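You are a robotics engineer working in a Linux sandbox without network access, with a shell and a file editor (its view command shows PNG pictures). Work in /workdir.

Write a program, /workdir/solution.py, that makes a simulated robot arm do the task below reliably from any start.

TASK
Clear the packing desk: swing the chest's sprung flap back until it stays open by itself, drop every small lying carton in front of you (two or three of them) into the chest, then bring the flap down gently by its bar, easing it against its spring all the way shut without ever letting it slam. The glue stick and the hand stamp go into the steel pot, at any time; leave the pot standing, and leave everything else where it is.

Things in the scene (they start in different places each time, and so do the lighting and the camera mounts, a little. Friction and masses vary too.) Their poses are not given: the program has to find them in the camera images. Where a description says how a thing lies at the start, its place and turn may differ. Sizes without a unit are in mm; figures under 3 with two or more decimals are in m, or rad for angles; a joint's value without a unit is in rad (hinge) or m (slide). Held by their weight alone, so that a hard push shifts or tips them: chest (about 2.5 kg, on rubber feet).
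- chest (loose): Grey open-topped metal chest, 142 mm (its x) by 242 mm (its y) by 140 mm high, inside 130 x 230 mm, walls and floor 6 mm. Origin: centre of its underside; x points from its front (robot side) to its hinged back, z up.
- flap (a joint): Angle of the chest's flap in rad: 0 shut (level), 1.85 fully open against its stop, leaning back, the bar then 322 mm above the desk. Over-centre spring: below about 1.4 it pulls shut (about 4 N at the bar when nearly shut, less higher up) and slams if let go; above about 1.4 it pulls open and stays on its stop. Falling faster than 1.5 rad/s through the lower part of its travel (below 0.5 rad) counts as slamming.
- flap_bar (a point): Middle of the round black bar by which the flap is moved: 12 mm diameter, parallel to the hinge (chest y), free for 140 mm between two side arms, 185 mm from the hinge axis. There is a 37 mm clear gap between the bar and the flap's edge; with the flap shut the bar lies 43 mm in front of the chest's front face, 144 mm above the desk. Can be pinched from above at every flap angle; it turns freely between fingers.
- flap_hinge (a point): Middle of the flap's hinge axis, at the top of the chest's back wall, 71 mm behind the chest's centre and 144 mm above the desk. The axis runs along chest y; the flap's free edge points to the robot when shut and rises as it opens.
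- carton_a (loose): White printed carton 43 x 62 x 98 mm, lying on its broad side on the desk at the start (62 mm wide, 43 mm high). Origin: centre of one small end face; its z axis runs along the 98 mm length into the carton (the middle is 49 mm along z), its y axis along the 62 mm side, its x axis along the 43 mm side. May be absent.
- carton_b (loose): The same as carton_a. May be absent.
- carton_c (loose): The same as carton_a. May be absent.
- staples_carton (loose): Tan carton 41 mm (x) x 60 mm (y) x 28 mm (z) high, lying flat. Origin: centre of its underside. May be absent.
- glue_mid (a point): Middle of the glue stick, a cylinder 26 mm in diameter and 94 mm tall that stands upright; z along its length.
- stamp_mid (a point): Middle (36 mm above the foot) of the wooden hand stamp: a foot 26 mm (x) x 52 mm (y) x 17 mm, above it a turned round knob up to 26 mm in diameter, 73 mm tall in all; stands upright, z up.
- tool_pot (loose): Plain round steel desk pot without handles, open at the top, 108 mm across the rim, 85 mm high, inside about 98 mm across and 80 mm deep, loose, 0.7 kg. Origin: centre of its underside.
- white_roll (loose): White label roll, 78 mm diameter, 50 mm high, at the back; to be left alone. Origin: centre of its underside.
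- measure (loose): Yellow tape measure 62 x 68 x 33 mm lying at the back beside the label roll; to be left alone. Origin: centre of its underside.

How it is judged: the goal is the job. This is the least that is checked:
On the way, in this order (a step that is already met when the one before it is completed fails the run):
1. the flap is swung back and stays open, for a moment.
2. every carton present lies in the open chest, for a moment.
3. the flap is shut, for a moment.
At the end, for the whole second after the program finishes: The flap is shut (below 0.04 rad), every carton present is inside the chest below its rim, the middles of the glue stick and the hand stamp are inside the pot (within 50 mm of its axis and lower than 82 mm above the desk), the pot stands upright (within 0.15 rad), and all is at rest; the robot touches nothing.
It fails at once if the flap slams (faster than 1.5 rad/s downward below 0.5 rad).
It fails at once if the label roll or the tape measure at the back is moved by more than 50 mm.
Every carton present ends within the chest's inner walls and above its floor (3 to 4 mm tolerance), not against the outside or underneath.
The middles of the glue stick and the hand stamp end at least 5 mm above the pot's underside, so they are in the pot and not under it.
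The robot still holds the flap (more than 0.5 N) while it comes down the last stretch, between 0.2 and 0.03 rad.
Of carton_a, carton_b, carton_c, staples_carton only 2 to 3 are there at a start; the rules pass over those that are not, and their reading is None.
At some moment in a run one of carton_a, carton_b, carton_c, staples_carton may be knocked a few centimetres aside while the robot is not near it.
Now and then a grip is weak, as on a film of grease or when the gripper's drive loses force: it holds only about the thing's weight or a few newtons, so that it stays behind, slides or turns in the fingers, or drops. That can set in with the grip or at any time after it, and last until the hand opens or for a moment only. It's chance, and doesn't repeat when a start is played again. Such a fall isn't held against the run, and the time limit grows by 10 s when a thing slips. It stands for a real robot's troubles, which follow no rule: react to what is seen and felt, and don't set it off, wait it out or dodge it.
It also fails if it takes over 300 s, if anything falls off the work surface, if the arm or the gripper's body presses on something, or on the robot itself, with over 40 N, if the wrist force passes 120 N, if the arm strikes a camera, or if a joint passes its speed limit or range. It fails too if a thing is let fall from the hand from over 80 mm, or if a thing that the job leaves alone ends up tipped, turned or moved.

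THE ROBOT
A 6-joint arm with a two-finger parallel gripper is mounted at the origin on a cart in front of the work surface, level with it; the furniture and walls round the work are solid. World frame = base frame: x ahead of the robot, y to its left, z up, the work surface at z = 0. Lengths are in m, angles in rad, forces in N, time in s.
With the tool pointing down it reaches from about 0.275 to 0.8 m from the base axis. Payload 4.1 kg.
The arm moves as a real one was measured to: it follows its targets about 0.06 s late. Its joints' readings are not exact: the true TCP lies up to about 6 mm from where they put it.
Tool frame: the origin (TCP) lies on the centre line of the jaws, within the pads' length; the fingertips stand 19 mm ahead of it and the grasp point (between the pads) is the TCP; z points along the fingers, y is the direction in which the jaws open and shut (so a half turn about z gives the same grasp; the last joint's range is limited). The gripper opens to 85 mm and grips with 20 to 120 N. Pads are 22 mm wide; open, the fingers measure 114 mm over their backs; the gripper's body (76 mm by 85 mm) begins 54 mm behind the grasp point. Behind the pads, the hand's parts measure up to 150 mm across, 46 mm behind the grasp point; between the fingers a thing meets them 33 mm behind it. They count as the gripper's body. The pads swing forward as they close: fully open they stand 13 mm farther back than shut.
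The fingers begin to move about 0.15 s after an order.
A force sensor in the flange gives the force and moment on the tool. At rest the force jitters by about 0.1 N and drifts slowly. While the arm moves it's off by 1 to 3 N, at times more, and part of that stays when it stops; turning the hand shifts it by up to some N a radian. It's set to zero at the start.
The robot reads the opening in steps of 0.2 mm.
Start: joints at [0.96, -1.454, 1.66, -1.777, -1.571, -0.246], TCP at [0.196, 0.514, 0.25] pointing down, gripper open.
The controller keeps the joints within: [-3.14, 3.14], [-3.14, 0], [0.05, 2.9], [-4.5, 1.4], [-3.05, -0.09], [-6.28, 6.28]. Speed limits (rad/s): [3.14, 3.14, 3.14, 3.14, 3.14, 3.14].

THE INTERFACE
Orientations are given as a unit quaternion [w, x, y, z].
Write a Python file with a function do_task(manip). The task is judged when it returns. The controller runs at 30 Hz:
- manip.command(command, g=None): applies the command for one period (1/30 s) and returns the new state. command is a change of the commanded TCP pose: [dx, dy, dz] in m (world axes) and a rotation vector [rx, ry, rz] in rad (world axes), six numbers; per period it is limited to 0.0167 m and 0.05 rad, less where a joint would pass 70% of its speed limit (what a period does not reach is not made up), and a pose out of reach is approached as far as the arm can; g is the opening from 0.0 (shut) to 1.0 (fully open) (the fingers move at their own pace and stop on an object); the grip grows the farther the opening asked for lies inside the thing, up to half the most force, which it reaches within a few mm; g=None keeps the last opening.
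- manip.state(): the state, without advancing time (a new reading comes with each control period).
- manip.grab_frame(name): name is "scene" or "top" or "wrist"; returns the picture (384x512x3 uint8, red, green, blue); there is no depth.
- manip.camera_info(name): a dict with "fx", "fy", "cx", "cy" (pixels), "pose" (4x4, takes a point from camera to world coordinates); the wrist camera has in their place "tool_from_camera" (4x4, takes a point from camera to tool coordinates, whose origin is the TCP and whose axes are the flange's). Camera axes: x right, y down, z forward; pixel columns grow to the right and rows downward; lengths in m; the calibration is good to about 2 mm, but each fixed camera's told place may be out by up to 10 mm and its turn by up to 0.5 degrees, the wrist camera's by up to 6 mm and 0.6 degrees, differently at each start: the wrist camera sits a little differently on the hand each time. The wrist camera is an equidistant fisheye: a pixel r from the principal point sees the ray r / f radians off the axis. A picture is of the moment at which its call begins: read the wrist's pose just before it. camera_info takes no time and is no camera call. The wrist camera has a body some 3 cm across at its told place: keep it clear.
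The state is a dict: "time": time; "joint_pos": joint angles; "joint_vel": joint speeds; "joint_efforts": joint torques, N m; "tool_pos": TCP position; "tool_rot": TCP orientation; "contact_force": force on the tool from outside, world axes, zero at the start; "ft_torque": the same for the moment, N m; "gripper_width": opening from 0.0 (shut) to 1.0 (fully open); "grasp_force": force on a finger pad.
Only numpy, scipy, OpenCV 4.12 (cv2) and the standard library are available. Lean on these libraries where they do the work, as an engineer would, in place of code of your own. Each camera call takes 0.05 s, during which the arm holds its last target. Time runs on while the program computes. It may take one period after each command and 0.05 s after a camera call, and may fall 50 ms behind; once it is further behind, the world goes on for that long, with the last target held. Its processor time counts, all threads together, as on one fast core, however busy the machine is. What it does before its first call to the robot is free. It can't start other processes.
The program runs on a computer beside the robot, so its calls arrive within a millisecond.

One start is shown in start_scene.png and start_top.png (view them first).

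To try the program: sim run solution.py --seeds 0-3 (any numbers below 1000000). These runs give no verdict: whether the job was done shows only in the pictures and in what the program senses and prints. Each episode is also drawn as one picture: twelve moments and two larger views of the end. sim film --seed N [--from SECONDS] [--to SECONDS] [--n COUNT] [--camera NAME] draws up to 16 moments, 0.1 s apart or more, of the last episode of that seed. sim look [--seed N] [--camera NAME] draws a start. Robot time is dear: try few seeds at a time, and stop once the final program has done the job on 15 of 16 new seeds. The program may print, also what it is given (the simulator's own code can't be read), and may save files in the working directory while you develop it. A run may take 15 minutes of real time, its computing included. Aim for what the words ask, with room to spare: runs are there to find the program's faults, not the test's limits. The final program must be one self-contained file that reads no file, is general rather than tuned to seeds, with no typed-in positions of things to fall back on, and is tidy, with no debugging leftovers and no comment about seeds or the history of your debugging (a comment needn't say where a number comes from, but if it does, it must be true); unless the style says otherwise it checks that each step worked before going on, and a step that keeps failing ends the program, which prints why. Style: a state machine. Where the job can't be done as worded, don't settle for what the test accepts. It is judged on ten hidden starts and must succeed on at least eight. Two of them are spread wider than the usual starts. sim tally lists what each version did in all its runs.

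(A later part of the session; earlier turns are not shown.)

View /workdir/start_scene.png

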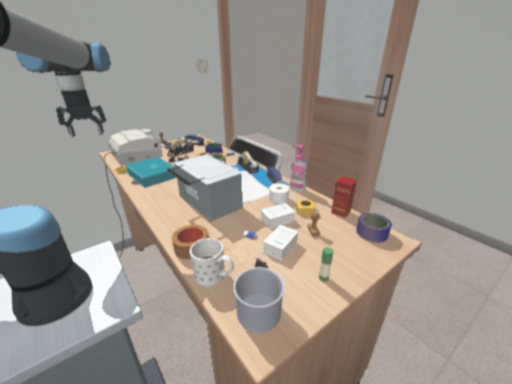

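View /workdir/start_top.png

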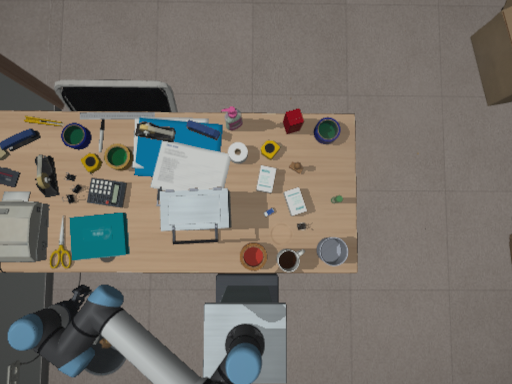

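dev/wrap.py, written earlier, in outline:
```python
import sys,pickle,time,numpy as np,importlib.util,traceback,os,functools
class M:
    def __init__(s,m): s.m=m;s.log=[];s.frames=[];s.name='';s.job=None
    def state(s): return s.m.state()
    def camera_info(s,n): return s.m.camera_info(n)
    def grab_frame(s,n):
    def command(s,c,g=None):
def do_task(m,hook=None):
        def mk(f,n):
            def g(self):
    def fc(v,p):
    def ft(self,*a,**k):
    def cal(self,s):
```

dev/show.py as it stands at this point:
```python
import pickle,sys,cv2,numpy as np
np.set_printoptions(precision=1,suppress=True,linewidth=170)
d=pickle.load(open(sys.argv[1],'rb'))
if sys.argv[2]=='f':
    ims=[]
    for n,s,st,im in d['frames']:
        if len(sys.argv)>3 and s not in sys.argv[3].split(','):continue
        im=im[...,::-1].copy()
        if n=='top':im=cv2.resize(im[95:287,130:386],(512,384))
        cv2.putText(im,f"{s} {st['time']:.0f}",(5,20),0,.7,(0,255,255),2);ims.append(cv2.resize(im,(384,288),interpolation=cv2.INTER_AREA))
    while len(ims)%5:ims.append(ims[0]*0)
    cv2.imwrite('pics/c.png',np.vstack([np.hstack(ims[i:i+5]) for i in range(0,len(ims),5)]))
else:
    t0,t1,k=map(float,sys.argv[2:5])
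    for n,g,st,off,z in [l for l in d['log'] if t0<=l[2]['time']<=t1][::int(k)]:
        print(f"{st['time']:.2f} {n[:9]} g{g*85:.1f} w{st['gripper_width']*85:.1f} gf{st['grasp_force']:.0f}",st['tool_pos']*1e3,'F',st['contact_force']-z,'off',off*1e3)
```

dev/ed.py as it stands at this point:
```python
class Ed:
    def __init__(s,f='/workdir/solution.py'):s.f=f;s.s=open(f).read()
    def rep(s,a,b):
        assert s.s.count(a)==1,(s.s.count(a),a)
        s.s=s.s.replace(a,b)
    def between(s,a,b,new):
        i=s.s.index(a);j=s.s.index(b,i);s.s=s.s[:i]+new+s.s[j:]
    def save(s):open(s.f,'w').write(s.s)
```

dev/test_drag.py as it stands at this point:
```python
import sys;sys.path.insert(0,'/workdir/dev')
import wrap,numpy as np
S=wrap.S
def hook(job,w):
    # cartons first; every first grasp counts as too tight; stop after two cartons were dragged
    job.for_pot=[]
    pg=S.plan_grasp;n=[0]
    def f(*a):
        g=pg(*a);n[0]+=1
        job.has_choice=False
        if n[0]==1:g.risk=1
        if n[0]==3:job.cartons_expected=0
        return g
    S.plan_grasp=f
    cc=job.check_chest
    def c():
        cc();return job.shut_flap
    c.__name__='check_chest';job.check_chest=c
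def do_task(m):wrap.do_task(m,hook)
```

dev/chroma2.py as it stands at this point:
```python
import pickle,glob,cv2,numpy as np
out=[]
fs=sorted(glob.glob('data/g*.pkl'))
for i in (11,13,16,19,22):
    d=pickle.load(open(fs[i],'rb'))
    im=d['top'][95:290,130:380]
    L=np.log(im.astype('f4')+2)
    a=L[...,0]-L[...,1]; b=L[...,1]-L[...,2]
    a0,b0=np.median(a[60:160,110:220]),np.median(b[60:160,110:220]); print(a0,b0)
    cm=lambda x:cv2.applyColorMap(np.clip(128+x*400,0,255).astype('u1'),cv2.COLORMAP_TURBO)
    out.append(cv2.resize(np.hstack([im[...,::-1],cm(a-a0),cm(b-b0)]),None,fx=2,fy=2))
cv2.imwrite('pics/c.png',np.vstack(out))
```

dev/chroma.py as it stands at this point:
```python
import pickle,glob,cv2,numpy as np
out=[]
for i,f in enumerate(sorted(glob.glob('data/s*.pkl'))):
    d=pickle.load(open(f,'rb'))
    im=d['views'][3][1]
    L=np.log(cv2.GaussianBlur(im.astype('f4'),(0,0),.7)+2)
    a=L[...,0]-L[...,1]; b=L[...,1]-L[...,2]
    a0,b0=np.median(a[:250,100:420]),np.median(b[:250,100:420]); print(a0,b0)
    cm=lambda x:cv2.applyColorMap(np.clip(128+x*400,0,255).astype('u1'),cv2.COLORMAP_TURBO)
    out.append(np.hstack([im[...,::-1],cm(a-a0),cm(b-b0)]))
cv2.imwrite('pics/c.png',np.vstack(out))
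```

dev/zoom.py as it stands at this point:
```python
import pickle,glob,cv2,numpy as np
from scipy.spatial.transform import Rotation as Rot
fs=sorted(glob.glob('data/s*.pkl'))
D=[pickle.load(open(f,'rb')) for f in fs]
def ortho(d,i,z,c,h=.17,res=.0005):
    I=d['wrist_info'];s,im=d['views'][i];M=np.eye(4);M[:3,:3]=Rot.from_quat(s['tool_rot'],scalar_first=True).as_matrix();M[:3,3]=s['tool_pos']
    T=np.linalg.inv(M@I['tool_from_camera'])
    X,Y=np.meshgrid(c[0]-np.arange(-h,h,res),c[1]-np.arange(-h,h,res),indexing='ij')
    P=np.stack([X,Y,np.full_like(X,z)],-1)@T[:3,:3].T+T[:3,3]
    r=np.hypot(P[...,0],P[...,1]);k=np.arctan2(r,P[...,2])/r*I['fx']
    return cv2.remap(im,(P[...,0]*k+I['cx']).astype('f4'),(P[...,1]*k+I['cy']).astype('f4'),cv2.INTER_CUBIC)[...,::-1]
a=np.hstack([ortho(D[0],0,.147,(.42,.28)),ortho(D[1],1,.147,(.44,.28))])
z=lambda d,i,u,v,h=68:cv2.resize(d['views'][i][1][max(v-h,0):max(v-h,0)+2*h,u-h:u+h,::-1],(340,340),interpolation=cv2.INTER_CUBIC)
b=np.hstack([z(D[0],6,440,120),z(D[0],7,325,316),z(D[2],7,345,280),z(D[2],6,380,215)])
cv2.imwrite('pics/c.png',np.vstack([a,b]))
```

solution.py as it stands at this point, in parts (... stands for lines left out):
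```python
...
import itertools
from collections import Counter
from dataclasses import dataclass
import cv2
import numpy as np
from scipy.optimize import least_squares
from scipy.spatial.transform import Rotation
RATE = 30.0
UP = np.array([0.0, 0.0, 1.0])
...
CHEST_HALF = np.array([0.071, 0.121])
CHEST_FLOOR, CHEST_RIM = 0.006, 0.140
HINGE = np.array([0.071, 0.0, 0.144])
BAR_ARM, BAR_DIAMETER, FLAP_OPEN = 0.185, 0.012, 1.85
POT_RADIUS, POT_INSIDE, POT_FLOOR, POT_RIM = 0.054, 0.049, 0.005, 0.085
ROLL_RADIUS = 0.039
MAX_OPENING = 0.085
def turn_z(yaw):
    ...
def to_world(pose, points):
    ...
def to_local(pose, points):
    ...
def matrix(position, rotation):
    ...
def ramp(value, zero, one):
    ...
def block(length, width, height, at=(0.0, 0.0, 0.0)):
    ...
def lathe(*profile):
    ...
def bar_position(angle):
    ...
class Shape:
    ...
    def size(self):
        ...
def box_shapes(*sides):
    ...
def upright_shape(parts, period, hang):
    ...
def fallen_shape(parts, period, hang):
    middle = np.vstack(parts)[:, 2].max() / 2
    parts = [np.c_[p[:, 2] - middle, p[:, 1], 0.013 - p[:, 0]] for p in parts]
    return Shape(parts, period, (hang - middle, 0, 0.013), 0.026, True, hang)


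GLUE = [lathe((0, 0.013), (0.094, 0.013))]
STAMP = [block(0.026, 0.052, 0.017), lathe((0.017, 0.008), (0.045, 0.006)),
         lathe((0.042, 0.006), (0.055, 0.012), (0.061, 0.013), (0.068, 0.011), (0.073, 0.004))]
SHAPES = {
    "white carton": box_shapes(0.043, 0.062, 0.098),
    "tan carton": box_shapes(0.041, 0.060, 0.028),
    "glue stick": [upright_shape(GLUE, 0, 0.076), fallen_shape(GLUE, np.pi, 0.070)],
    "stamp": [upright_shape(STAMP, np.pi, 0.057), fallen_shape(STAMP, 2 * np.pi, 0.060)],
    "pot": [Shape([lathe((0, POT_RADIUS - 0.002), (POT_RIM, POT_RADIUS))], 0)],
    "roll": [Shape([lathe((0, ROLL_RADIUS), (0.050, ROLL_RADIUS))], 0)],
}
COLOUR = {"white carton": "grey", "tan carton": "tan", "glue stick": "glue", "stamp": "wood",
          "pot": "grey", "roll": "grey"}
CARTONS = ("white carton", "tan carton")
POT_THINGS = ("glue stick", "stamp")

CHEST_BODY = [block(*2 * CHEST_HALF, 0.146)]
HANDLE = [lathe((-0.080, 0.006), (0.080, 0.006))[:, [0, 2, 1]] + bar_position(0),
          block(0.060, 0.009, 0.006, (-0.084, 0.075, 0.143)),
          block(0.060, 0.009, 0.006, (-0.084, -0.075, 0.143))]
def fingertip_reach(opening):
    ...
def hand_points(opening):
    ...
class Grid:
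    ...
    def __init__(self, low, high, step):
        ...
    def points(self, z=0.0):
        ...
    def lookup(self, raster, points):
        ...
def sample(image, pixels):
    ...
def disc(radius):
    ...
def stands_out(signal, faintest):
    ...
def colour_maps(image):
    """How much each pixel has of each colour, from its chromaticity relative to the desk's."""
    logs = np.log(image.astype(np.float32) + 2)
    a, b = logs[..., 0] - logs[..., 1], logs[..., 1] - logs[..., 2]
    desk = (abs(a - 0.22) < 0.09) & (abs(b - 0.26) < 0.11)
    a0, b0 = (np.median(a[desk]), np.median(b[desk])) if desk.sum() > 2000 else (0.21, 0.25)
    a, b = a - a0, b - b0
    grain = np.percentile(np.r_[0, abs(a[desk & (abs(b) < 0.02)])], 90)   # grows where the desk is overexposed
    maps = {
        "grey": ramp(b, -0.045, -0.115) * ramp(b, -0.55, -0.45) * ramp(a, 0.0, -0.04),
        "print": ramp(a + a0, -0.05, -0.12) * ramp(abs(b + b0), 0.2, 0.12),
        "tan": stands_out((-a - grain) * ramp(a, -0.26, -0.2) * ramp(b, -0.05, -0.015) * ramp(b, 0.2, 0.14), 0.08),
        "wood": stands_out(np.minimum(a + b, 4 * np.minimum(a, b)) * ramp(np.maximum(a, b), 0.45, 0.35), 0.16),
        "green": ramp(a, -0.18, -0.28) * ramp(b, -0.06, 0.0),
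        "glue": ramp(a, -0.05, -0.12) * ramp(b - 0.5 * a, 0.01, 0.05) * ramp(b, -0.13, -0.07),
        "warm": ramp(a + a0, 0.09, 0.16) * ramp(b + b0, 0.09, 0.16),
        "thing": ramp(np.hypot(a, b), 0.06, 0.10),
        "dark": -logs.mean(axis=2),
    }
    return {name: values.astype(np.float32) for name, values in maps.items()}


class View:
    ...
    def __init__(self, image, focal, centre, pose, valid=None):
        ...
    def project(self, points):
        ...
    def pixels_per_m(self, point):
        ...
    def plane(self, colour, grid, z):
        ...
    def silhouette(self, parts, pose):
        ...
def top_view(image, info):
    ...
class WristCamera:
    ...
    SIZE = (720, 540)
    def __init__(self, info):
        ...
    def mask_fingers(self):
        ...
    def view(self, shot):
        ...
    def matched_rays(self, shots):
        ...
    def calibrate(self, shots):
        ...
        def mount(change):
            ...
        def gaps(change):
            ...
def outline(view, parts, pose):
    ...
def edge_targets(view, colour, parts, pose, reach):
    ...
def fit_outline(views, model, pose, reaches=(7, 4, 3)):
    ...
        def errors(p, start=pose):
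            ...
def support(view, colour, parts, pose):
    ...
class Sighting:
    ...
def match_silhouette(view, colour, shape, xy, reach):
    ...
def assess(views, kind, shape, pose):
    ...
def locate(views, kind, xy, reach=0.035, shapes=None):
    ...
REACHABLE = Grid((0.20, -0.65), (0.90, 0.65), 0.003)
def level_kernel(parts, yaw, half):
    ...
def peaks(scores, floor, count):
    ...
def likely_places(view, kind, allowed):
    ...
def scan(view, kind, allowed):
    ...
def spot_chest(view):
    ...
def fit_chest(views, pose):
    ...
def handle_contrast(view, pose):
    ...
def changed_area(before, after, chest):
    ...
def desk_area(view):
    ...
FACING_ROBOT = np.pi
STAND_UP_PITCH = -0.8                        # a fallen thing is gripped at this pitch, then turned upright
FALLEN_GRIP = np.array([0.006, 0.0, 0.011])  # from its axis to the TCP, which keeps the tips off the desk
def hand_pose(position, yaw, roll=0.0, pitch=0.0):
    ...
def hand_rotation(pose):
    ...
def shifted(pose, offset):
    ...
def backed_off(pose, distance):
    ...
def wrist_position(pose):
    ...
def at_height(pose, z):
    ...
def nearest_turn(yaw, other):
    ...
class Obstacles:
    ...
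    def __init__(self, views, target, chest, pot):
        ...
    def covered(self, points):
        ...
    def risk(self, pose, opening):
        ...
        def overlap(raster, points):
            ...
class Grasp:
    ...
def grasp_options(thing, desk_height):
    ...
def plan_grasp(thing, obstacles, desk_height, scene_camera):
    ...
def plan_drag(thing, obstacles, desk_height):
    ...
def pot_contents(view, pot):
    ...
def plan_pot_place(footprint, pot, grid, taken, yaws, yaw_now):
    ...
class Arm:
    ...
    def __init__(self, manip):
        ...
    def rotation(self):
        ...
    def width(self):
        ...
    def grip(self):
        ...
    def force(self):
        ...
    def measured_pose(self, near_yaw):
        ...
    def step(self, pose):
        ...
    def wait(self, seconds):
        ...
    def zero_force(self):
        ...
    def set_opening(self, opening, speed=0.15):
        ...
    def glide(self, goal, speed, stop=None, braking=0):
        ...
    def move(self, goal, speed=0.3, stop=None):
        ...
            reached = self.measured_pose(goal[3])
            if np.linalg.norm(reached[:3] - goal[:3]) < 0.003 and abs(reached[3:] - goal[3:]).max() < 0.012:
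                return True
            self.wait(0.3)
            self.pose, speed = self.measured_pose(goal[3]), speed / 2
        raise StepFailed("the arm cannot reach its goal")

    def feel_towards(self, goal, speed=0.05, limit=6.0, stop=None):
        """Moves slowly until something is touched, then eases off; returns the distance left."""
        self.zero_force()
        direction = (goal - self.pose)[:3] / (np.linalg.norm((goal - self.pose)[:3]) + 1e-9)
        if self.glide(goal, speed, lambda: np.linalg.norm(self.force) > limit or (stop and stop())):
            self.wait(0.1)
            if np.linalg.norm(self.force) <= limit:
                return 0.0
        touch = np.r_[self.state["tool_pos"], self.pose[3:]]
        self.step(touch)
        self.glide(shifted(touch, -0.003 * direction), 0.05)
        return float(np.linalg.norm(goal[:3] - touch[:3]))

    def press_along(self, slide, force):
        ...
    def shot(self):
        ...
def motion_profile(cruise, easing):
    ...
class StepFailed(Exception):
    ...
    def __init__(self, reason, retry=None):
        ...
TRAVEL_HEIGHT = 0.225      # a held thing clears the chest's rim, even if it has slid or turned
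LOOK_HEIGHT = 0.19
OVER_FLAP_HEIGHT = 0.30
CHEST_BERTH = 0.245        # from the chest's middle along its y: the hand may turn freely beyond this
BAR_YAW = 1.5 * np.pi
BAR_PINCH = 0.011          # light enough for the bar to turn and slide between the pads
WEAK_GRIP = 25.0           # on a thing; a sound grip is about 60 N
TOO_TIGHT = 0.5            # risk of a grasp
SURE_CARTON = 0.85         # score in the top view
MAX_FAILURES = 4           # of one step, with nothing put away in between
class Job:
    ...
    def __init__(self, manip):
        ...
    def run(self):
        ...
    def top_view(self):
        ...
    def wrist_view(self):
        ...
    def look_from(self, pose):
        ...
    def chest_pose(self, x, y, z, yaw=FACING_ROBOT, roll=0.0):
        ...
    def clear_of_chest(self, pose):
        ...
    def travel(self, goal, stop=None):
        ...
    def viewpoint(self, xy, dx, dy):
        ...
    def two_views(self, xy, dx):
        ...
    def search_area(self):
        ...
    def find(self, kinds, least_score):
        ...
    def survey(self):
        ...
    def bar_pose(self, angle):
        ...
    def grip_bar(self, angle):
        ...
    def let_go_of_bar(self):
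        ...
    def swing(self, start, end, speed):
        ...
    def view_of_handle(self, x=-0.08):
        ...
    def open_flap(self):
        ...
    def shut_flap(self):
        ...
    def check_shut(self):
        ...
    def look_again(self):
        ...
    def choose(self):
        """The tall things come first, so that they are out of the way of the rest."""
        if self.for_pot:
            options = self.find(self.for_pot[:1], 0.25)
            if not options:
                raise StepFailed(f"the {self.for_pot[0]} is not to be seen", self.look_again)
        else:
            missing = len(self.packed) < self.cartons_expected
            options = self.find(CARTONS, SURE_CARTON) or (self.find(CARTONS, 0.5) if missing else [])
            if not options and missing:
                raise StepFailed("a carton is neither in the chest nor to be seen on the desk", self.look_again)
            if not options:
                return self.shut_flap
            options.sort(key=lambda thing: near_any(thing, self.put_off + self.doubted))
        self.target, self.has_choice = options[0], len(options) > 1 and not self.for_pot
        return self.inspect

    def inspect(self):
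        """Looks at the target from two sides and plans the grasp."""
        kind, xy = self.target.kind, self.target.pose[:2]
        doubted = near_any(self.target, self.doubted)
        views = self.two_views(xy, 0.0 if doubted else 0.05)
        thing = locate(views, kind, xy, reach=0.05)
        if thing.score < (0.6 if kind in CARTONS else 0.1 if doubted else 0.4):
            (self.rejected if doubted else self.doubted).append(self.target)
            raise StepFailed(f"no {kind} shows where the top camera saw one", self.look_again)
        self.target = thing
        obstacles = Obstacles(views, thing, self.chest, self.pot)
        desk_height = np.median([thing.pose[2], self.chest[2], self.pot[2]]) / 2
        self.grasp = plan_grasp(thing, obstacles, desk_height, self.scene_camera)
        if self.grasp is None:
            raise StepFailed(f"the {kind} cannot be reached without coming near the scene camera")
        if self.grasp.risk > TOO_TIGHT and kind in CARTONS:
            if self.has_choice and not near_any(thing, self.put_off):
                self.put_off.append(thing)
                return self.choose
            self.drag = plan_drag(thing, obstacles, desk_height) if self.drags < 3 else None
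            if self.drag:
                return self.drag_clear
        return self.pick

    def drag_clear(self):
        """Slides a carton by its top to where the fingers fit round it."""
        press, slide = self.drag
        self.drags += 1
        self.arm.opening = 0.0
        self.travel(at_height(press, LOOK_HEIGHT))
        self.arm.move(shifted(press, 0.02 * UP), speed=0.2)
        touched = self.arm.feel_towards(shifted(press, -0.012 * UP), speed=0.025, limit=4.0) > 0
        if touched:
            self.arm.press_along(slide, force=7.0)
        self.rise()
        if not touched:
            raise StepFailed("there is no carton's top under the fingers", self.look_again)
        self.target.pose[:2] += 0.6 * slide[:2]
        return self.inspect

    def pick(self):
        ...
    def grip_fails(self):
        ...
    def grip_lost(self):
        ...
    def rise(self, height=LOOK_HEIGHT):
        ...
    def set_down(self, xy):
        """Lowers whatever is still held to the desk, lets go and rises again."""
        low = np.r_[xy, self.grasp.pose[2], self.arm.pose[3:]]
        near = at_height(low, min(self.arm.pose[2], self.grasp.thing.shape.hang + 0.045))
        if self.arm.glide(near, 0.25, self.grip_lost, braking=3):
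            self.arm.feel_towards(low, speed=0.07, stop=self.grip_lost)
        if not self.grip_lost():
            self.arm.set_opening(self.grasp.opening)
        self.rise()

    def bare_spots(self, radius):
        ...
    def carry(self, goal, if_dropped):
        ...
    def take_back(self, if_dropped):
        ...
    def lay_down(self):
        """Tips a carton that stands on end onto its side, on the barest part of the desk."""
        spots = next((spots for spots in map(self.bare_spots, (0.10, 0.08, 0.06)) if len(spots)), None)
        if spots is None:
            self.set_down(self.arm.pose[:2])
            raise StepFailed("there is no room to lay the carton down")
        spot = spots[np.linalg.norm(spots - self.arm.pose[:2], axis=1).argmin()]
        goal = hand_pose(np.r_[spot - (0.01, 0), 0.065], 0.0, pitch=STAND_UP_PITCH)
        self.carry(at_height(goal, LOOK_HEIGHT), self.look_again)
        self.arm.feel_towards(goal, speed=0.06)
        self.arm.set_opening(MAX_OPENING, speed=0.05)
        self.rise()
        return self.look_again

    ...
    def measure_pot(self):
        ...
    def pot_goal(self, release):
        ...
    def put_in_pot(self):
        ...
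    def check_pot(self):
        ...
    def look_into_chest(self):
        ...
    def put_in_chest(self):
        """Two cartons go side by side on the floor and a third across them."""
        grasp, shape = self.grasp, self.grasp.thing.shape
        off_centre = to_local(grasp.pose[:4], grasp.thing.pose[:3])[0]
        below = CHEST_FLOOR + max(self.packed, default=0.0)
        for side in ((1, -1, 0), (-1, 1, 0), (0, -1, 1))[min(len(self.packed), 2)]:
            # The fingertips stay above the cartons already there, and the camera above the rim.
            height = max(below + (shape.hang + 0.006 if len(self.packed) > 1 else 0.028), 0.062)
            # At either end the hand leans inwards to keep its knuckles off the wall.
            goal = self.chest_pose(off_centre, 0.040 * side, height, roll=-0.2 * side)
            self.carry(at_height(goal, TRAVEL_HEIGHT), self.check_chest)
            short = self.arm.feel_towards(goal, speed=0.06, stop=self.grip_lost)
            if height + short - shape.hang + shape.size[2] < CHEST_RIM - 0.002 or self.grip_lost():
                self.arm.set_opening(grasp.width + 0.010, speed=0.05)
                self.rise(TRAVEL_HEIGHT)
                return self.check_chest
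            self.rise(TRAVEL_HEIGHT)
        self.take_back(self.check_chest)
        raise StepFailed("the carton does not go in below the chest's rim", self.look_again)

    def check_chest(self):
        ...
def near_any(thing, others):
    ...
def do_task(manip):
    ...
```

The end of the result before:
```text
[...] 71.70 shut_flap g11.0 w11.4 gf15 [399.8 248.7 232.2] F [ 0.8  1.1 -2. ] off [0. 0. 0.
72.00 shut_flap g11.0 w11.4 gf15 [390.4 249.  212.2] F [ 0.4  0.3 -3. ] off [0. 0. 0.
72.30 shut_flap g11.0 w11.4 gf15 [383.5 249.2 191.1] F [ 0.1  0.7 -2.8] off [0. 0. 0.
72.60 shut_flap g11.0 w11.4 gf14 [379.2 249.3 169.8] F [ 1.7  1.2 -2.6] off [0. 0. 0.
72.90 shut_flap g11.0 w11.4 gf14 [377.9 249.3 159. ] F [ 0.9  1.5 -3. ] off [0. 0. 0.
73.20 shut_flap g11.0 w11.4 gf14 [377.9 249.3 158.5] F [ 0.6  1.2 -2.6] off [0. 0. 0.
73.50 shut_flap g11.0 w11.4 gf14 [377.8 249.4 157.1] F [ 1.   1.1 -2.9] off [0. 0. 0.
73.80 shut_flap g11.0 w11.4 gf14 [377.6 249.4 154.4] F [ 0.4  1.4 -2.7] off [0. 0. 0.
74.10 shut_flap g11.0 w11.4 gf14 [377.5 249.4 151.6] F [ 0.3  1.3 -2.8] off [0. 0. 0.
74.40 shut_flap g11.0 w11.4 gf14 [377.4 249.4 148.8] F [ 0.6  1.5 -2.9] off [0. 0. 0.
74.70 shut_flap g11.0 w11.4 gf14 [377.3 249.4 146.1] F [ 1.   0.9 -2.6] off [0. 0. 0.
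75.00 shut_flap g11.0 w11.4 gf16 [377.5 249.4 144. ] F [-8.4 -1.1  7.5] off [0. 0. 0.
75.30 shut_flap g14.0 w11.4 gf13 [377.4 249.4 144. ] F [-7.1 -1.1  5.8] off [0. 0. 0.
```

```bash
cd /workdir; sed -i 's/(0.10, 0.08, 0.06)/(0.10, 0.085, 0.07)/' solution.py; cat > dev/test_fallen.py <<'E'
import sys;sys.path.insert(0,'/workdir/dev')
import wrap,numpy as np
S=wrap.S
def hook(job,w):
    seen=set();pp=job.put_in_pot
    def put_in_pot():
        if job.target.kind not in seen:
            seen.add(job.target.kind);return job.lay_down()
        return pp()
    job.put_in_pot=put_in_pot
    ch=job.choose
    def choose():
        return ch() if job.for_pot else None
    job.choose=choose
    def open_flap():
        job.chest_view=job.look_into_chest();job.overview=job.top_view();return job.measure_pot
    job.open_flap=open_flap
def do_task(m):wrap.do_task(m,hook)
E
cat > dev/test_carton.py <<'E'
import sys;sys.path.insert(0,'/workdir/dev')
import wrap,numpy as np
S=wrap.S
def hook(job,w):
    job.for_pot=[]
    n=[0];pc=job.put_in_chest;pk=job.pick;a=job.arm
    def pick():
        if n[0]==0:
            job.grasp.pose[5]=-0.75;job.grasp.pose[2]+=0.003
            m=a.move
        return pk()
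    job.pick=pick
    def put_in_chest():
        n[0]+=1
        if n[0]==1:   # stand it on end
            sp=job.bare_spots(.07);xy=sp[np.linalg.norm(sp-(.52,-.1),axis=1).argmin()]
            g=S.hand_pose(np.r_[xy,.045],np.pi/2,pitch=.82);job.travel(S.at_height(g,.19));a.feel_towards(g);a.set_opening(.085,.05);job.rise();return job.look_again
        if n[0]==2:   # leave it along the chest's wall
            g=job.chest_pose(-.01,-.121-.031-.052,.14);job.travel(g);a.feel_towards(S.at_height(g,.03));a.set_opening(.075);job.rise()
            a.opening=0;g=job.chest_pose(-.01,-.121-.031-.052-.026,.19,1.5*np.pi);job.travel(g)
            g=S.at_height(g,job.target.shape.size[2]+.019);a.move(S.shifted(g,.02*S.UP));a.feel_towards(S.shifted(g,-.012*S.UP),.025,4)
            a.press_along(S.turn_z(job.chest[3])[:,1]*.030,7.);job.rise();return job.look_again
        if n[0]==3:   # a weak reading half a second into the carry
            t0=w.m.state()['time'];c=w.command
            def cmd(*x):
                s=dict(c(*x))
                if t0+.7<s['time']<t0+1.0:s['grasp_force']=5.
                return s
            w.command=cmd
        return pc()
    job.put_in_chest=put_in_chest
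    ch=job.choose
    def choose():
        if job.packed:return job.shut_flap
        if job.target is None: return ch()
        o=job.find(['white carton'],.5);print('   ',[(x.pose,round(x.score,2),x.shape.size[2]) for x in o])
        job.target=min(o,key=lambda x:np.linalg.norm(x.pose[:2]-last[0]));job.has_choice=False;return job.inspect
    last=[None];la=job.look_again
    def look_again():
        last[0]=a.pose[:2].copy();return la()
    job.look_again=look_again
    job.choose=choose
def do_task(m):wrap.do_task(m,hook)
E
sim run dev/test_fallen.py --seeds 7,8 | grep -v fit_ch; sim run dev/test_carton.py --seeds 10| grep -v fit_ch
```

```text
seed 7: ran (104.54 s, 2.74 s of it while the program computed)
  peaks (forces smoothed over 0.04 s; joint_speed as a share of its limit): {'wrist_N': 3.25, 'joint_speed': 0.65}
  printed:
       cal True
    0.0 survey [ 0.4182  0.2885  0.0018 -0.0779] pot [ 0.3876 -0.3151 -0.0002  0.3082] roll [ 0.7301  0.0314 -0.0001  0.0139] n 2
    13.3 measure_pot [ 0.3854 -0.3107  0.0018  0.0405]
    17.5 inspect glue stick [ 0.5472 -0.3956  0.001  -0.1667] sc 0.92 g [ 0.5472 -0.3956  0.0769  1.9277  0.      0.    ] o 0.049 risk 0.19
    19.9 pick w 0.0250
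    26.6 lay_down 
    39.1 inspect glue stick [0.4962 0.0195 0.0015 0.0014] sc 0.76 g [ 0.5252  0.0196  0.0249  3.143   0.     -0.8   ] o 0.049 risk 0.03
    43.0 pick w 0.0242
    50.3 put_in_pot 
    56.1 check_pot 
    58.0 inspect stamp [ 0.5965 -0.1497  0.0031  2.7006] sc 0.82 g [ 0.5965 -0.1497  0.0579  2.7006  0.      0.    ] o 0.049 risk 0.00
    61.1 pick w 0.0234
    67.3 lay_down 
    80.5 inspect stamp [ 0.6353 -0.0809  0.0021  3.1678] sc 0.56 g [ 0.6058 -0.0817  0.0249  0.0262  0.     -0.8   ] o 0.049 risk 0.07
    84.8 pick w 0.0226
    94.6 put_in_pot 
    100.1 check_pot 
    Done: 0 cartons in the shut chest, glue stick and stamp in the pot.
    /workdir/data/r8438380.pkl
seed 8: ran (47.43 s, 2.18 s of it while the program computed)
  peaks (forces smoothed over 0.04 s; joint_speed as a share of its limit): {'wrist_N': 1.8, 'joint_speed': 0.52}
  printed:
       cal True
    0.0 survey [0.501  0.274  0.0005 0.0934] pot [ 0.42   -0.3059 -0.0001 -0.0111] roll [0.7678 0.0327 0.0003 0.0368] n 3
    13.5 measure_pot [ 0.4235 -0.2964  0.0026  0.0434]
    17.7 inspect glue stick [ 0.5917 -0.3968  0.0011  0.0985] sc 0.91 g [ 0.5917 -0.3968  0.0765  4.5491  0.      0.    ] o 0.049 risk 0.22
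    20.0 pick w 0.0250
    26.9 lay_down 
    Step choose: the glue stick is not to be seen; going on with look_again.
    Step choose: the glue stick is not to be seen; going on with look_again.
    Step choose: the glue stick is not to be seen; going on with look_again.
    Giving up at step choose: the glue stick is not to be seen.
    /workdir/data/r59617225.pkl
seed 7 drawn, picture: /workdir/pics/film_37_7.png
seed 8 drawn, picture: /workdir/pics/film_37_8.png
2 run
seed 10: ran (162.64 s, 4.39 s of it while the program computed)
  peaks (forces smoothed over 0.04 s; joint_speed as a share of its limit): {'wrist_N': 78.87, 'joint_speed': 0.68}
  printed:
       cal True
    0.0 survey [ 0.4998  0.2841 -0.0038 -0.097 ] pot [ 0.4331 -0.2807 -0.      0.001 ] roll [0.734  0.0009 0.0004 0.0282] n 2
    10.5 open_flap [ 0.0012 -0.0001  0.0012]
    26.3 measure_pot [ 0.4354 -0.2822 -0.0008  0.0715]
    30.9 inspect white carton [ 0.6544 -0.053  -0.0001  1.2689] sc 1.18 g [ 0.6544 -0.053   0.0286  4.4105  0.      0.    ] o 0.085 risk 0.00
    33.6 pick w 0.0607
       touch, left 0.0042
        [(array([ 0.5205, -0.1117,  0.0002,  0.0154]), np.float64(0.99), np.float64(0.098)), (array([0.3513, 0.3767, 0.    , 0.2977]), np.float64(0.58), np.float64(0.043))]
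    53.5 inspect white carton [ 0.5209 -0.113  -0.0016  0.0021] sc 0.95 g [ 0.5209 -0.113   0.0832  3.1436  0.      0.    ] o 0.066 risk 0.00
    57.3 pick w 0.0409
       touch, left 0.0136
    63.1 lay_down 
        [(array([ 0.6288, -0.1243, -0.0003, -0.007 ]), np.float64(0.99), np.float64(0.062)), (array([0.3512, 0.3768, 0.    , 0.294 ]), np.float64(0.58), np.float64(0.043))]
    76.4 inspect white carton [ 0.6292 -0.1251 -0.0008  0.0027] sc 0.98 g [ 0.6292 -0.1251  0.0476  3.1443  0.      0.    ] o 0.066 risk 0.00
    80.5 pick w 0.0409
       touch, left 0.0167
       touch, left 0.0123
        [(array([ 0.4753,  0.1135,  0.0002, -0.1   ]), np.float64(1.02), np.float64(0.062)), (array([0.3513, 0.3768, 0.    , 0.2945]), np.float64(0.58), np.float64(0.043))]
    107.1 inspect white carton [ 0.4736  0.1115 -0.0016 -0.0938] sc 0.69 g [0.4736 0.1115 0.0472 3.0478 0.     0.    ] o 0.057 risk 3.39
       touch, left 0.0132
    111.0 drag_clear (array([0.4724, 0.0987, 0.0802, 4.6186, 0.    , 0.    ]), array([-0.0647, -0.0268,  0.    ]))
    121.3 inspect white carton [ 0.4099  0.0848 -0.0012 -0.0976] sc 0.98 g [0.4099 0.0848 0.0474 3.044  0.     0.    ] o 0.066 risk 0.04
    125.2 pick w 0.0409
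    132.0 put_in_chest 
       changed mm2 5244
    140.5 check_chest 
    142.1 shut_flap [ 0.0012 -0.0001  0.0012]
    158.7 check_shut 
    Done: 1 cartons in the shut chest, glue stick and stamp in the pot.
       weak 22 93.1 111.6917
    /workdir/data/r44409173.pkl
seed 10 drawn, picture: /workdir/pics/film_38_10.png
1 run
```

```bash
cd /workdir; sim film --seed 8 --from 29 --to 40 --n 12 --camera top; python3 dev/show.py data/r8438380.pkl f inspect,check_pot,look_again; python3 - <<'E'
import pickle,numpy as np
d=pickle.load(open('data/r44409173.pkl','rb'))
last=-9
for n,g,st,off,z in d['log']:
    f=np.linalg.norm(st['contact_force']-z)
    if f>17 :print(n,round(st['time'],2),st['tool_pos'].round(3),(st['contact_force']-z).round(0))
E
```

View /workdir/pics/c.png

View /workdir/pics/film_37_8.png

```text
picture: /workdir/pics/part_0_8.png
pick 47.1 [ 0.521 -0.104  0.049] [-5.  7. 24.]
pick 47.13 [ 0.521 -0.104  0.049] [-6.  6. 27.]
lay_down 68.57 [ 0.646 -0.125  0.079] [-12.   2.  26.]
lay_down 68.6 [ 0.647 -0.125  0.078] [-8.  1. 24.]
pick 90.67 [0.471 0.082 0.047] [-35.   3.  85.]
pick 90.7 [0.471 0.082 0.047] [-33.   3.  81.]
pick 98.03 [0.468 0.056 0.081] [-6. -0. 18.]
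drag_clear 115.56 [0.472 0.099 0.081] [-8. -1. 24.]
drag_clear 115.59 [0.473 0.099 0.081] [-14.  -1.  31.]
```

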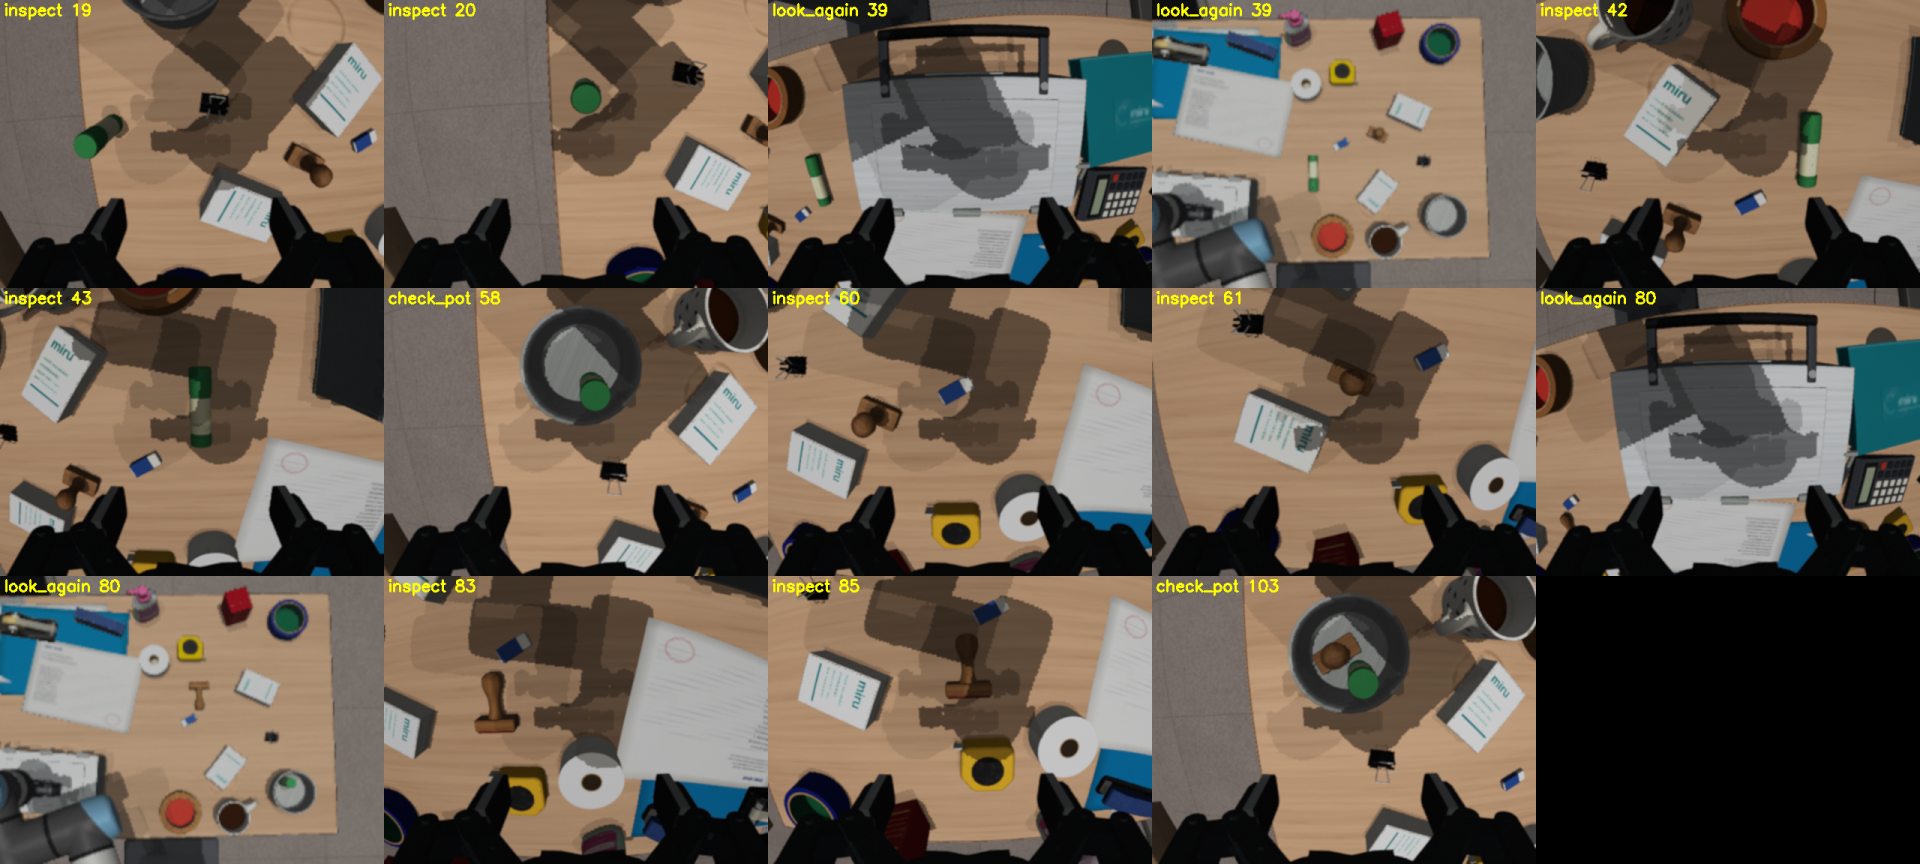

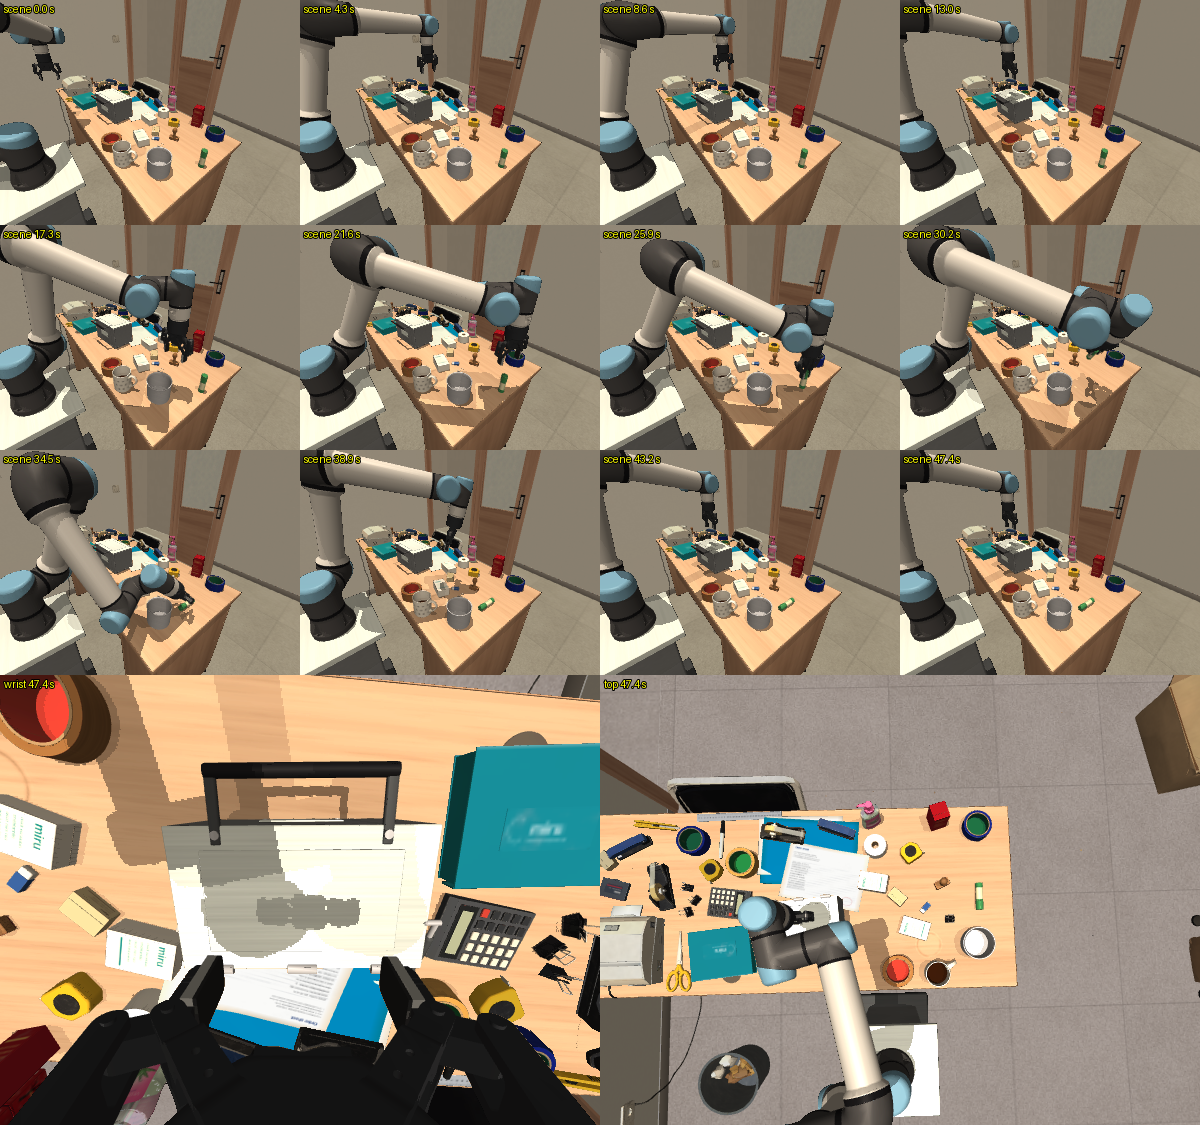

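```bash
cd /workdir; python3 - <<'E'
import pickle,numpy as np,cv2,solution as S
rows=[]
for f,k in (('r59617225',-1),('r8438380',2)):
    d=pickle.load(open(f'data/{f}.pkl','rb'))
    im=[x for x in d['frames'] if x[0]=='top'][k][3];v=S.top_view(im,d['info']['top'])
    al=np.ones(S.REACHABLE.shape)
    print(S.likely_places(v,'glue stick',al))
    for xy in S.likely_places(v,'glue stick',al):
        for sh in S.SHAPES['glue stick']:
            r=S.locate([v],'glue stick',xy,.02,[sh]);r2=S.locate([v],'glue stick',xy,.045,[sh]);print(r.pose.round(3),round(r.score,2),r2.pose.round(3),round(r2.score,2))
    c=lambda x:cv2.resize(x[140:260,230:360],None,fx=3,fy=3,interpolation=0)
    g=lambda x:cv2.cvtColor((x*255).astype('u1'),cv2.COLOR_GRAY2BGR)
    rows.append(np.hstack([c(im[...,::-1]),c(g(v.maps['glue'])),c(g(v.maps['green']))]))
    if k==-1:
        u=v.project(np.array([.58,-.35,.013])).astype(int);print(im[u[1]-12:u[1]+12:3,u[0]-4:u[0]+5:4].reshape(8,-1))
cv2.imwrite('pics/c.png',np.vstack(rows))
E
```

View /workdir/pics/c.png

```text
[array([ 0.614, -0.317]), array([ 0.539, -0.314])]
[ 0.609 -0.31  -0.     0.803] -0.39 [ 0.609 -0.31  -0.     0.803] -0.39
[ 0.582 -0.326  0.    -0.008] 0.15 [ 0.582 -0.326  0.    -0.009] 0.15
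[ 0.552 -0.311  0.    -0.046] -0.08 [ 0.552 -0.311  0.    -0.046] -0.08
[ 0.578 -0.326  0.    -0.013] 0.08 [ 0.582 -0.326  0.    -0.009] 0.14
[[188 164 119 208 171 127 208 169 126]
 [ 60 135  75 208 170 127 208 170 127]
 [206 212 173 207 170 128 208 171 128]
 [206 213 176 208 175 131 208 174 131]
 [206 213 181 208 174 130 207 173 130]
 [155 178 140 208 174 130 208 175 130]
 [ 74 146  85 208 173 129 208 172 129]
 [ 84 154  90 208 173 131 207 174 131]]
[array([0.533, 0.016]), array([0.461, 0.016])]
[0.532 0.014 0.    0.034] 0.71 [0.532 0.014 0.    0.034] 0.71
[ 0.5    0.016  0.    -0.01 ] 0.56 [ 0.5    0.016  0.    -0.01 ] 0.56
[ 0.465  0.015  0.    -0.002] 0.78 [ 0.465  0.015  0.    -0.002] 0.78
[ 0.498  0.016  0.    -0.014] 0.57 [ 0.5    0.016  0.    -0.01 ] 0.56
```

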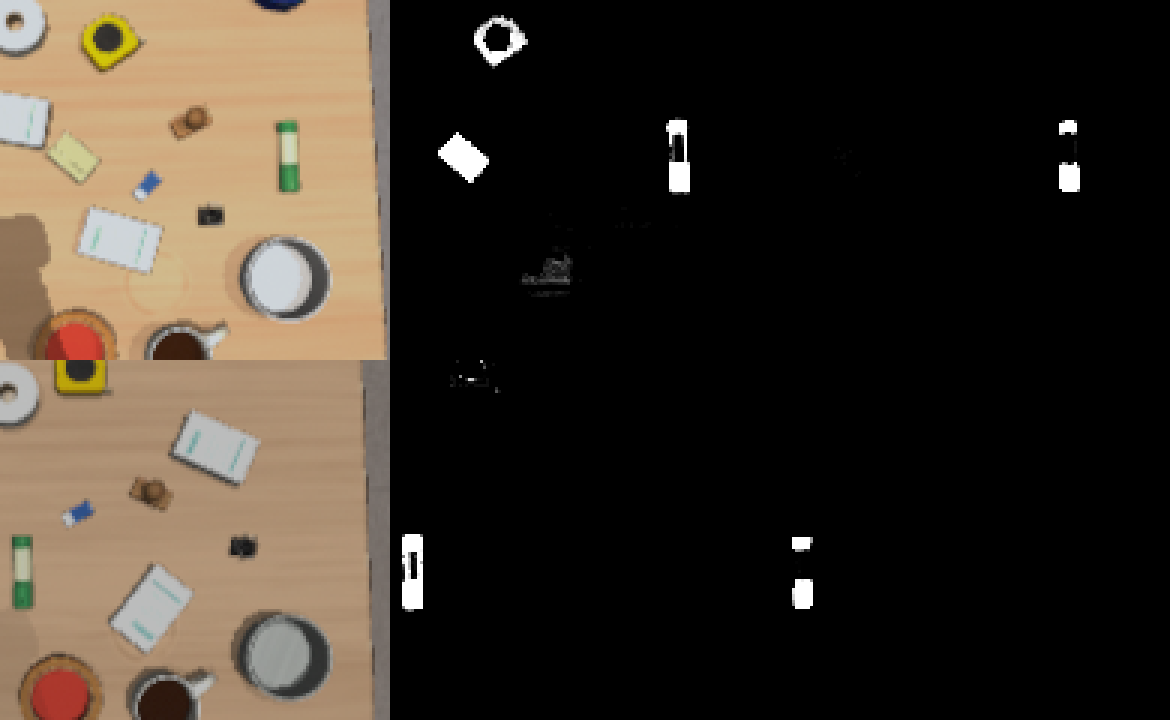

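```bash
cd /workdir; python3 - <<'E'
import sys;sys.path.insert(0,'dev')
from ed import Ed
e=Ed();rep,between=e.rep,e.between
rep('''ramp(b - 0.5 * a, 0.01, 0.05) * ramp(b, -0.13, -0.07),''','''ramp(b - 0.5 * a, -0.07, -0.03),''')
rep("self.find(self.for_pot[:1], 0.25)","self.find(self.for_pot[:1], -0.5)")
rep('''        if thing.score < (0.6 if kind in CARTONS else 0.1 if doubted else 0.4):
''','''        if thing.score < (0.6 if kind in CARTONS else 0.15 if doubted and self.target.score > 0.55 else 0.45):
''')
rep('''        self.step(touch)
        self.glide(shifted(touch, -0.003 * direction), 0.05)
''','''        self.step(shifted(touch, -0.003 * direction))
        self.wait(0.15)
''')
rep("def feel_towards(self, goal, speed=0.05, limit=6.0, stop=None):","def feel_towards(self, goal, speed=0.04, limit=6.0, stop=None):")
rep("self.arm.feel_towards(low, speed=0.07, stop=self.grip_lost)","self.arm.feel_towards(low, speed=0.03, stop=self.grip_lost)")
rep("self.arm.feel_towards(goal, speed=0.06)\n","self.arm.move(at_height(goal, 0.115), speed=0.2)\n        self.arm.feel_towards(goal, speed=0.03)\n")
rep("short = self.arm.feel_towards(goal, speed=0.06, stop=self.grip_lost)","short = self.arm.feel_towards(goal, stop=self.grip_lost)")
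rep("speed=0.025, limit=4.0","speed=0.02, limit=4.0")
e.save()
import pickle,numpy as np,cv2,solution as S
from scipy.spatial.transform import Rotation as R
d=pickle.load(open('data/r8438380.pkl','rb'));cam=S.WristCamera(d['info']['wrist']);cam.mount=d['mount']
fr=[x for x in d['frames'] if x[1]=='inspect'][-2:]
V=[cam.view((S.matrix(x[2]['tool_pos'],R.from_quat(x[2]['tool_rot'],scalar_first=True)),x[3])) for x in fr[::-1]]
r=S.locate(V,'stamp',np.array([.635,-.08]));print(r.pose,r.score)
zs=np.arange(-4,80,3);ys=np.arange(-35,35,.25)
for z in zs:
    P=S.to_world(r.pose,np.c_[np.full_like(ys,z-36.5),ys,np.full_like(ys,13)]/1e3)
    print(z,[round(float((S.sample(v.maps['wood'],v.project(P)[None])>.6).sum()*.25),1) for v in V],end='; ')
E
```

```text
[ 6.35327060e-01 -8.09124726e-02  2.09629313e-03  3.16782589e+00] 0.5549193024635315
-4 [0.0, 0.0]; -1 [0.0, 17.0]; 2 [52.0, 54.0]; 5 [53.0, 56.2]; 8 [53.0, 57.2]; 11 [53.2, 58.2]; 14 [53.2, 57.2]; 17 [49.2, 50.8]; 20 [18.0, 20.2]; 23 [16.0, 17.2]; 26 [14.5, 15.8]; 29 [13.2, 14.0]; 32 [13.2, 14.2]; 35 [13.2, 14.5]; 38 [13.2, 14.2]; 41 [13.5, 14.8]; 44 [15.8, 17.0]; 47 [17.2, 18.5]; 50 [19.8, 21.2]; 53 [22.0, 23.2]; 56 [24.0, 25.5]; 59 [24.8, 26.5]; 62 [24.5, 25.8]; 65 [24.0, 25.5]; 68 [23.0, 23.2]; 71 [17.0, 16.2]; 74 [0.0, 0.0]; 77 [0.0, 0.0];
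```

```bash
cd /workdir; python3 - <<'E'
import sys;sys.path.insert(0,'dev')
from ed import Ed
e=Ed()
e.between("STAMP = [","SHAPES = ","""STAMP = [block(0.026, 0.052, 0.017), lathe((0.017, 0.008), (0.041, 0.0065)),
         lathe((0.041, 0.0065), (0.056, 0.012), (0.060, 0.0128), (0.067, 0.012), (0.071, 0.008), (0.073, 0.003))]
""")
e.save()
import pickle,numpy as np,cv2,solution as S,glob
from scipy.spatial.transform import Rotation as R
np.set_printoptions(precision=3,suppress=True)
d=pickle.load(open('data/r8438380.pkl','rb'));cam=S.WristCamera(d['info']['wrist']);cam.mount=d['mount']
fr=[x for x in d['frames'] if x[1]=='inspect'][-2:]
V=[cam.view((S.matrix(x[2]['tool_pos'],R.from_quat(x[2]['tool_rot'],scalar_first=True)),x[3])) for x in fr[::-1]]
r=S.locate(V,'stamp',np.array([.635,-.08]));print(r.pose,r.score)
ims=[]
for v in V:
    u=v.project(r.pose[:3]).astype(int);m=cv2.cvtColor((v.maps['wood']*255).astype('u1'),8)
    for p in v.project(S.to_world(r.pose,S.outline(v,r.shape.parts,r.pose)[0])):m[int(p[1]+.5),int(p[0]+.5)]=(0,0,255)
    ims.append(cv2.resize(m[u[1]-70:u[1]+70,u[0]-70:u[0]+70],None,fx=3,fy=3,interpolation=0))
cv2.imwrite('pics/c.png',np.hstack(ims))
class M:
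    def __init__(s,d):s.d=d
    def state(s):return s.d['state']
    def camera_info(s,n):return s.d[n+'_info']
    def grab_frame(s,n):return s.d[n]
    def command(s,*a):raise StopIteration
for i,f in enumerate(sorted(glob.glob('data/g*.pkl'))):
    j=S.Job(M(pickle.load(open(f,'rb'))))
    try:j.survey()
    except StopIteration:pass
    print(i,j.cartons_expected,' '.join(f"{t.kind[:3]}{t.score:.2f}"+(str(t.pose[:2].round(2)) if t.score<.8 else '') for t in j.find(S.CARTONS,.5)+j.find(S.POT_THINGS[:1],-.5)+j.find(S.POT_THINGS[1:],.3)))
d=pickle.load(open('data/r59617225.pkl','rb'));v=S.top_view(d['frames'][-1][3],d['info']['top']);print([(t.pose,t.score) for t in S.scan(v,'glue stick',1)])
# paper corners and bowl in wrist views
for f in sorted(glob.glob('data/s*.pkl')):
    d=pickle.load(open(f,'rb'));cam=S.WristCamera(d['wrist_info'])
    V=[cam.view((S.matrix(s['tool_pos'],R.from_quat(s['tool_rot'],scalar_first=True)),im)) for s,im in d['views']]
    print([round(S.locate([V[a],V[b]],k,np.array(xy),.05).score,2) for a,b,k,xy in ((3,1,'white carton',(.71,.11)),(3,1,'white carton',(.6,.13)),(3,4,'white carton',(.76,.02)),(4,2,'stamp',(.36,-.07)),(4,2,'stamp',(.33,.0)),(4,2,'white carton',(.32,-.16)),(5,3,'glue stick',(.82,-.33)))])
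E
```

View /workdir/pics/c.png

```text
[ 0.635 -0.081  0.002  3.168] 0.5750095546245575
0 3 whi1.29 whi1.29 tan0.99 glu1.00 sta0.90
1 2 whi1.30 whi0.51[0.58 0.13] tan0.96 glu1.00 sta0.93
2 3 whi1.29 whi1.29 whi0.51[0.6  0.12] tan0.98 glu1.00 sta0.86
3 2 whi1.29 whi1.29 glu1.00 sta0.94
4 2 whi1.30 whi1.30 glu1.00 sta0.87
5 2 whi1.29 tan0.95 glu1.00 sta0.93
6 2 whi1.30 whi1.28 glu0.98 sta0.62[ 0.55 -0.4 ]
7 2 whi1.30 whi1.30 glu0.99 sta0.90
8 3 whi1.30 whi1.30 tan0.99 glu1.00 sta0.87
9 3 whi1.30 whi1.03 tan0.94 glu1.00 sta0.88
10 2 whi1.30 tan0.98 glu1.00 sta0.89
11 3 whi1.30 whi1.29 tan0.96 glu1.00 sta0.91
12 3 whi1.29 whi1.29 tan0.97 glu1.00 sta0.93
13 2 whi1.30 whi1.26 whi0.51[0.6  0.13] glu1.00 sta0.86
14 2 whi1.30 tan0.99 glu1.00 sta0.85
15 3 whi1.29 whi1.29 tan0.93 glu0.99 sta0.74[ 0.61 -0.24]
16 2 whi1.30 whi0.50[0.58 0.12] tan0.99 glu0.99 sta0.79[ 0.68 -0.18]
17 3 whi1.30 whi1.29 tan0.92 glu1.00 sta0.91
18 2 whi1.29 tan0.93 glu1.00 sta0.91
19 3 whi1.30 whi1.29 tan0.99 glu0.98 sta0.89
20 2 whi1.30 whi1.29 whi0.51[0.6  0.13] glu1.00 sta0.93
21 3 whi1.29 whi1.29 whi1.29 glu1.00 sta0.86
22 3 whi1.30 whi1.29 whi1.29 glu1.00 sta0.85
23 2 whi1.30 tan0.97 glu1.00 sta0.86 sta0.38[ 0.38 -0.03]
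[(array([ 0.582, -0.326,  0.   , -0.01 ]), np.float64(0.8367696404457092))]
[np.float64(0.16), np.float64(0.24), np.float64(-0.93), np.float64(-0.45), np.float64(-0.85), np.float64(-0.7), np.float64(-0.08)]
[np.float64(0.17), np.float64(0.21), np.float64(0.02), np.float64(-0.55), np.float64(-0.76), np.float64(-0.22), np.float64(-0.07)]
[np.float64(0.17), np.float64(0.44), np.float64(0.1), np.float64(-0.51), np.float64(-0.78), np.float64(-0.66), np.float64(-0.09)]
[np.float64(0.21), np.float64(0.23), np.float64(0.11), np.float64(-0.47), np.float64(-0.79), np.float64(-0.47), np.float64(-0.04)]
```

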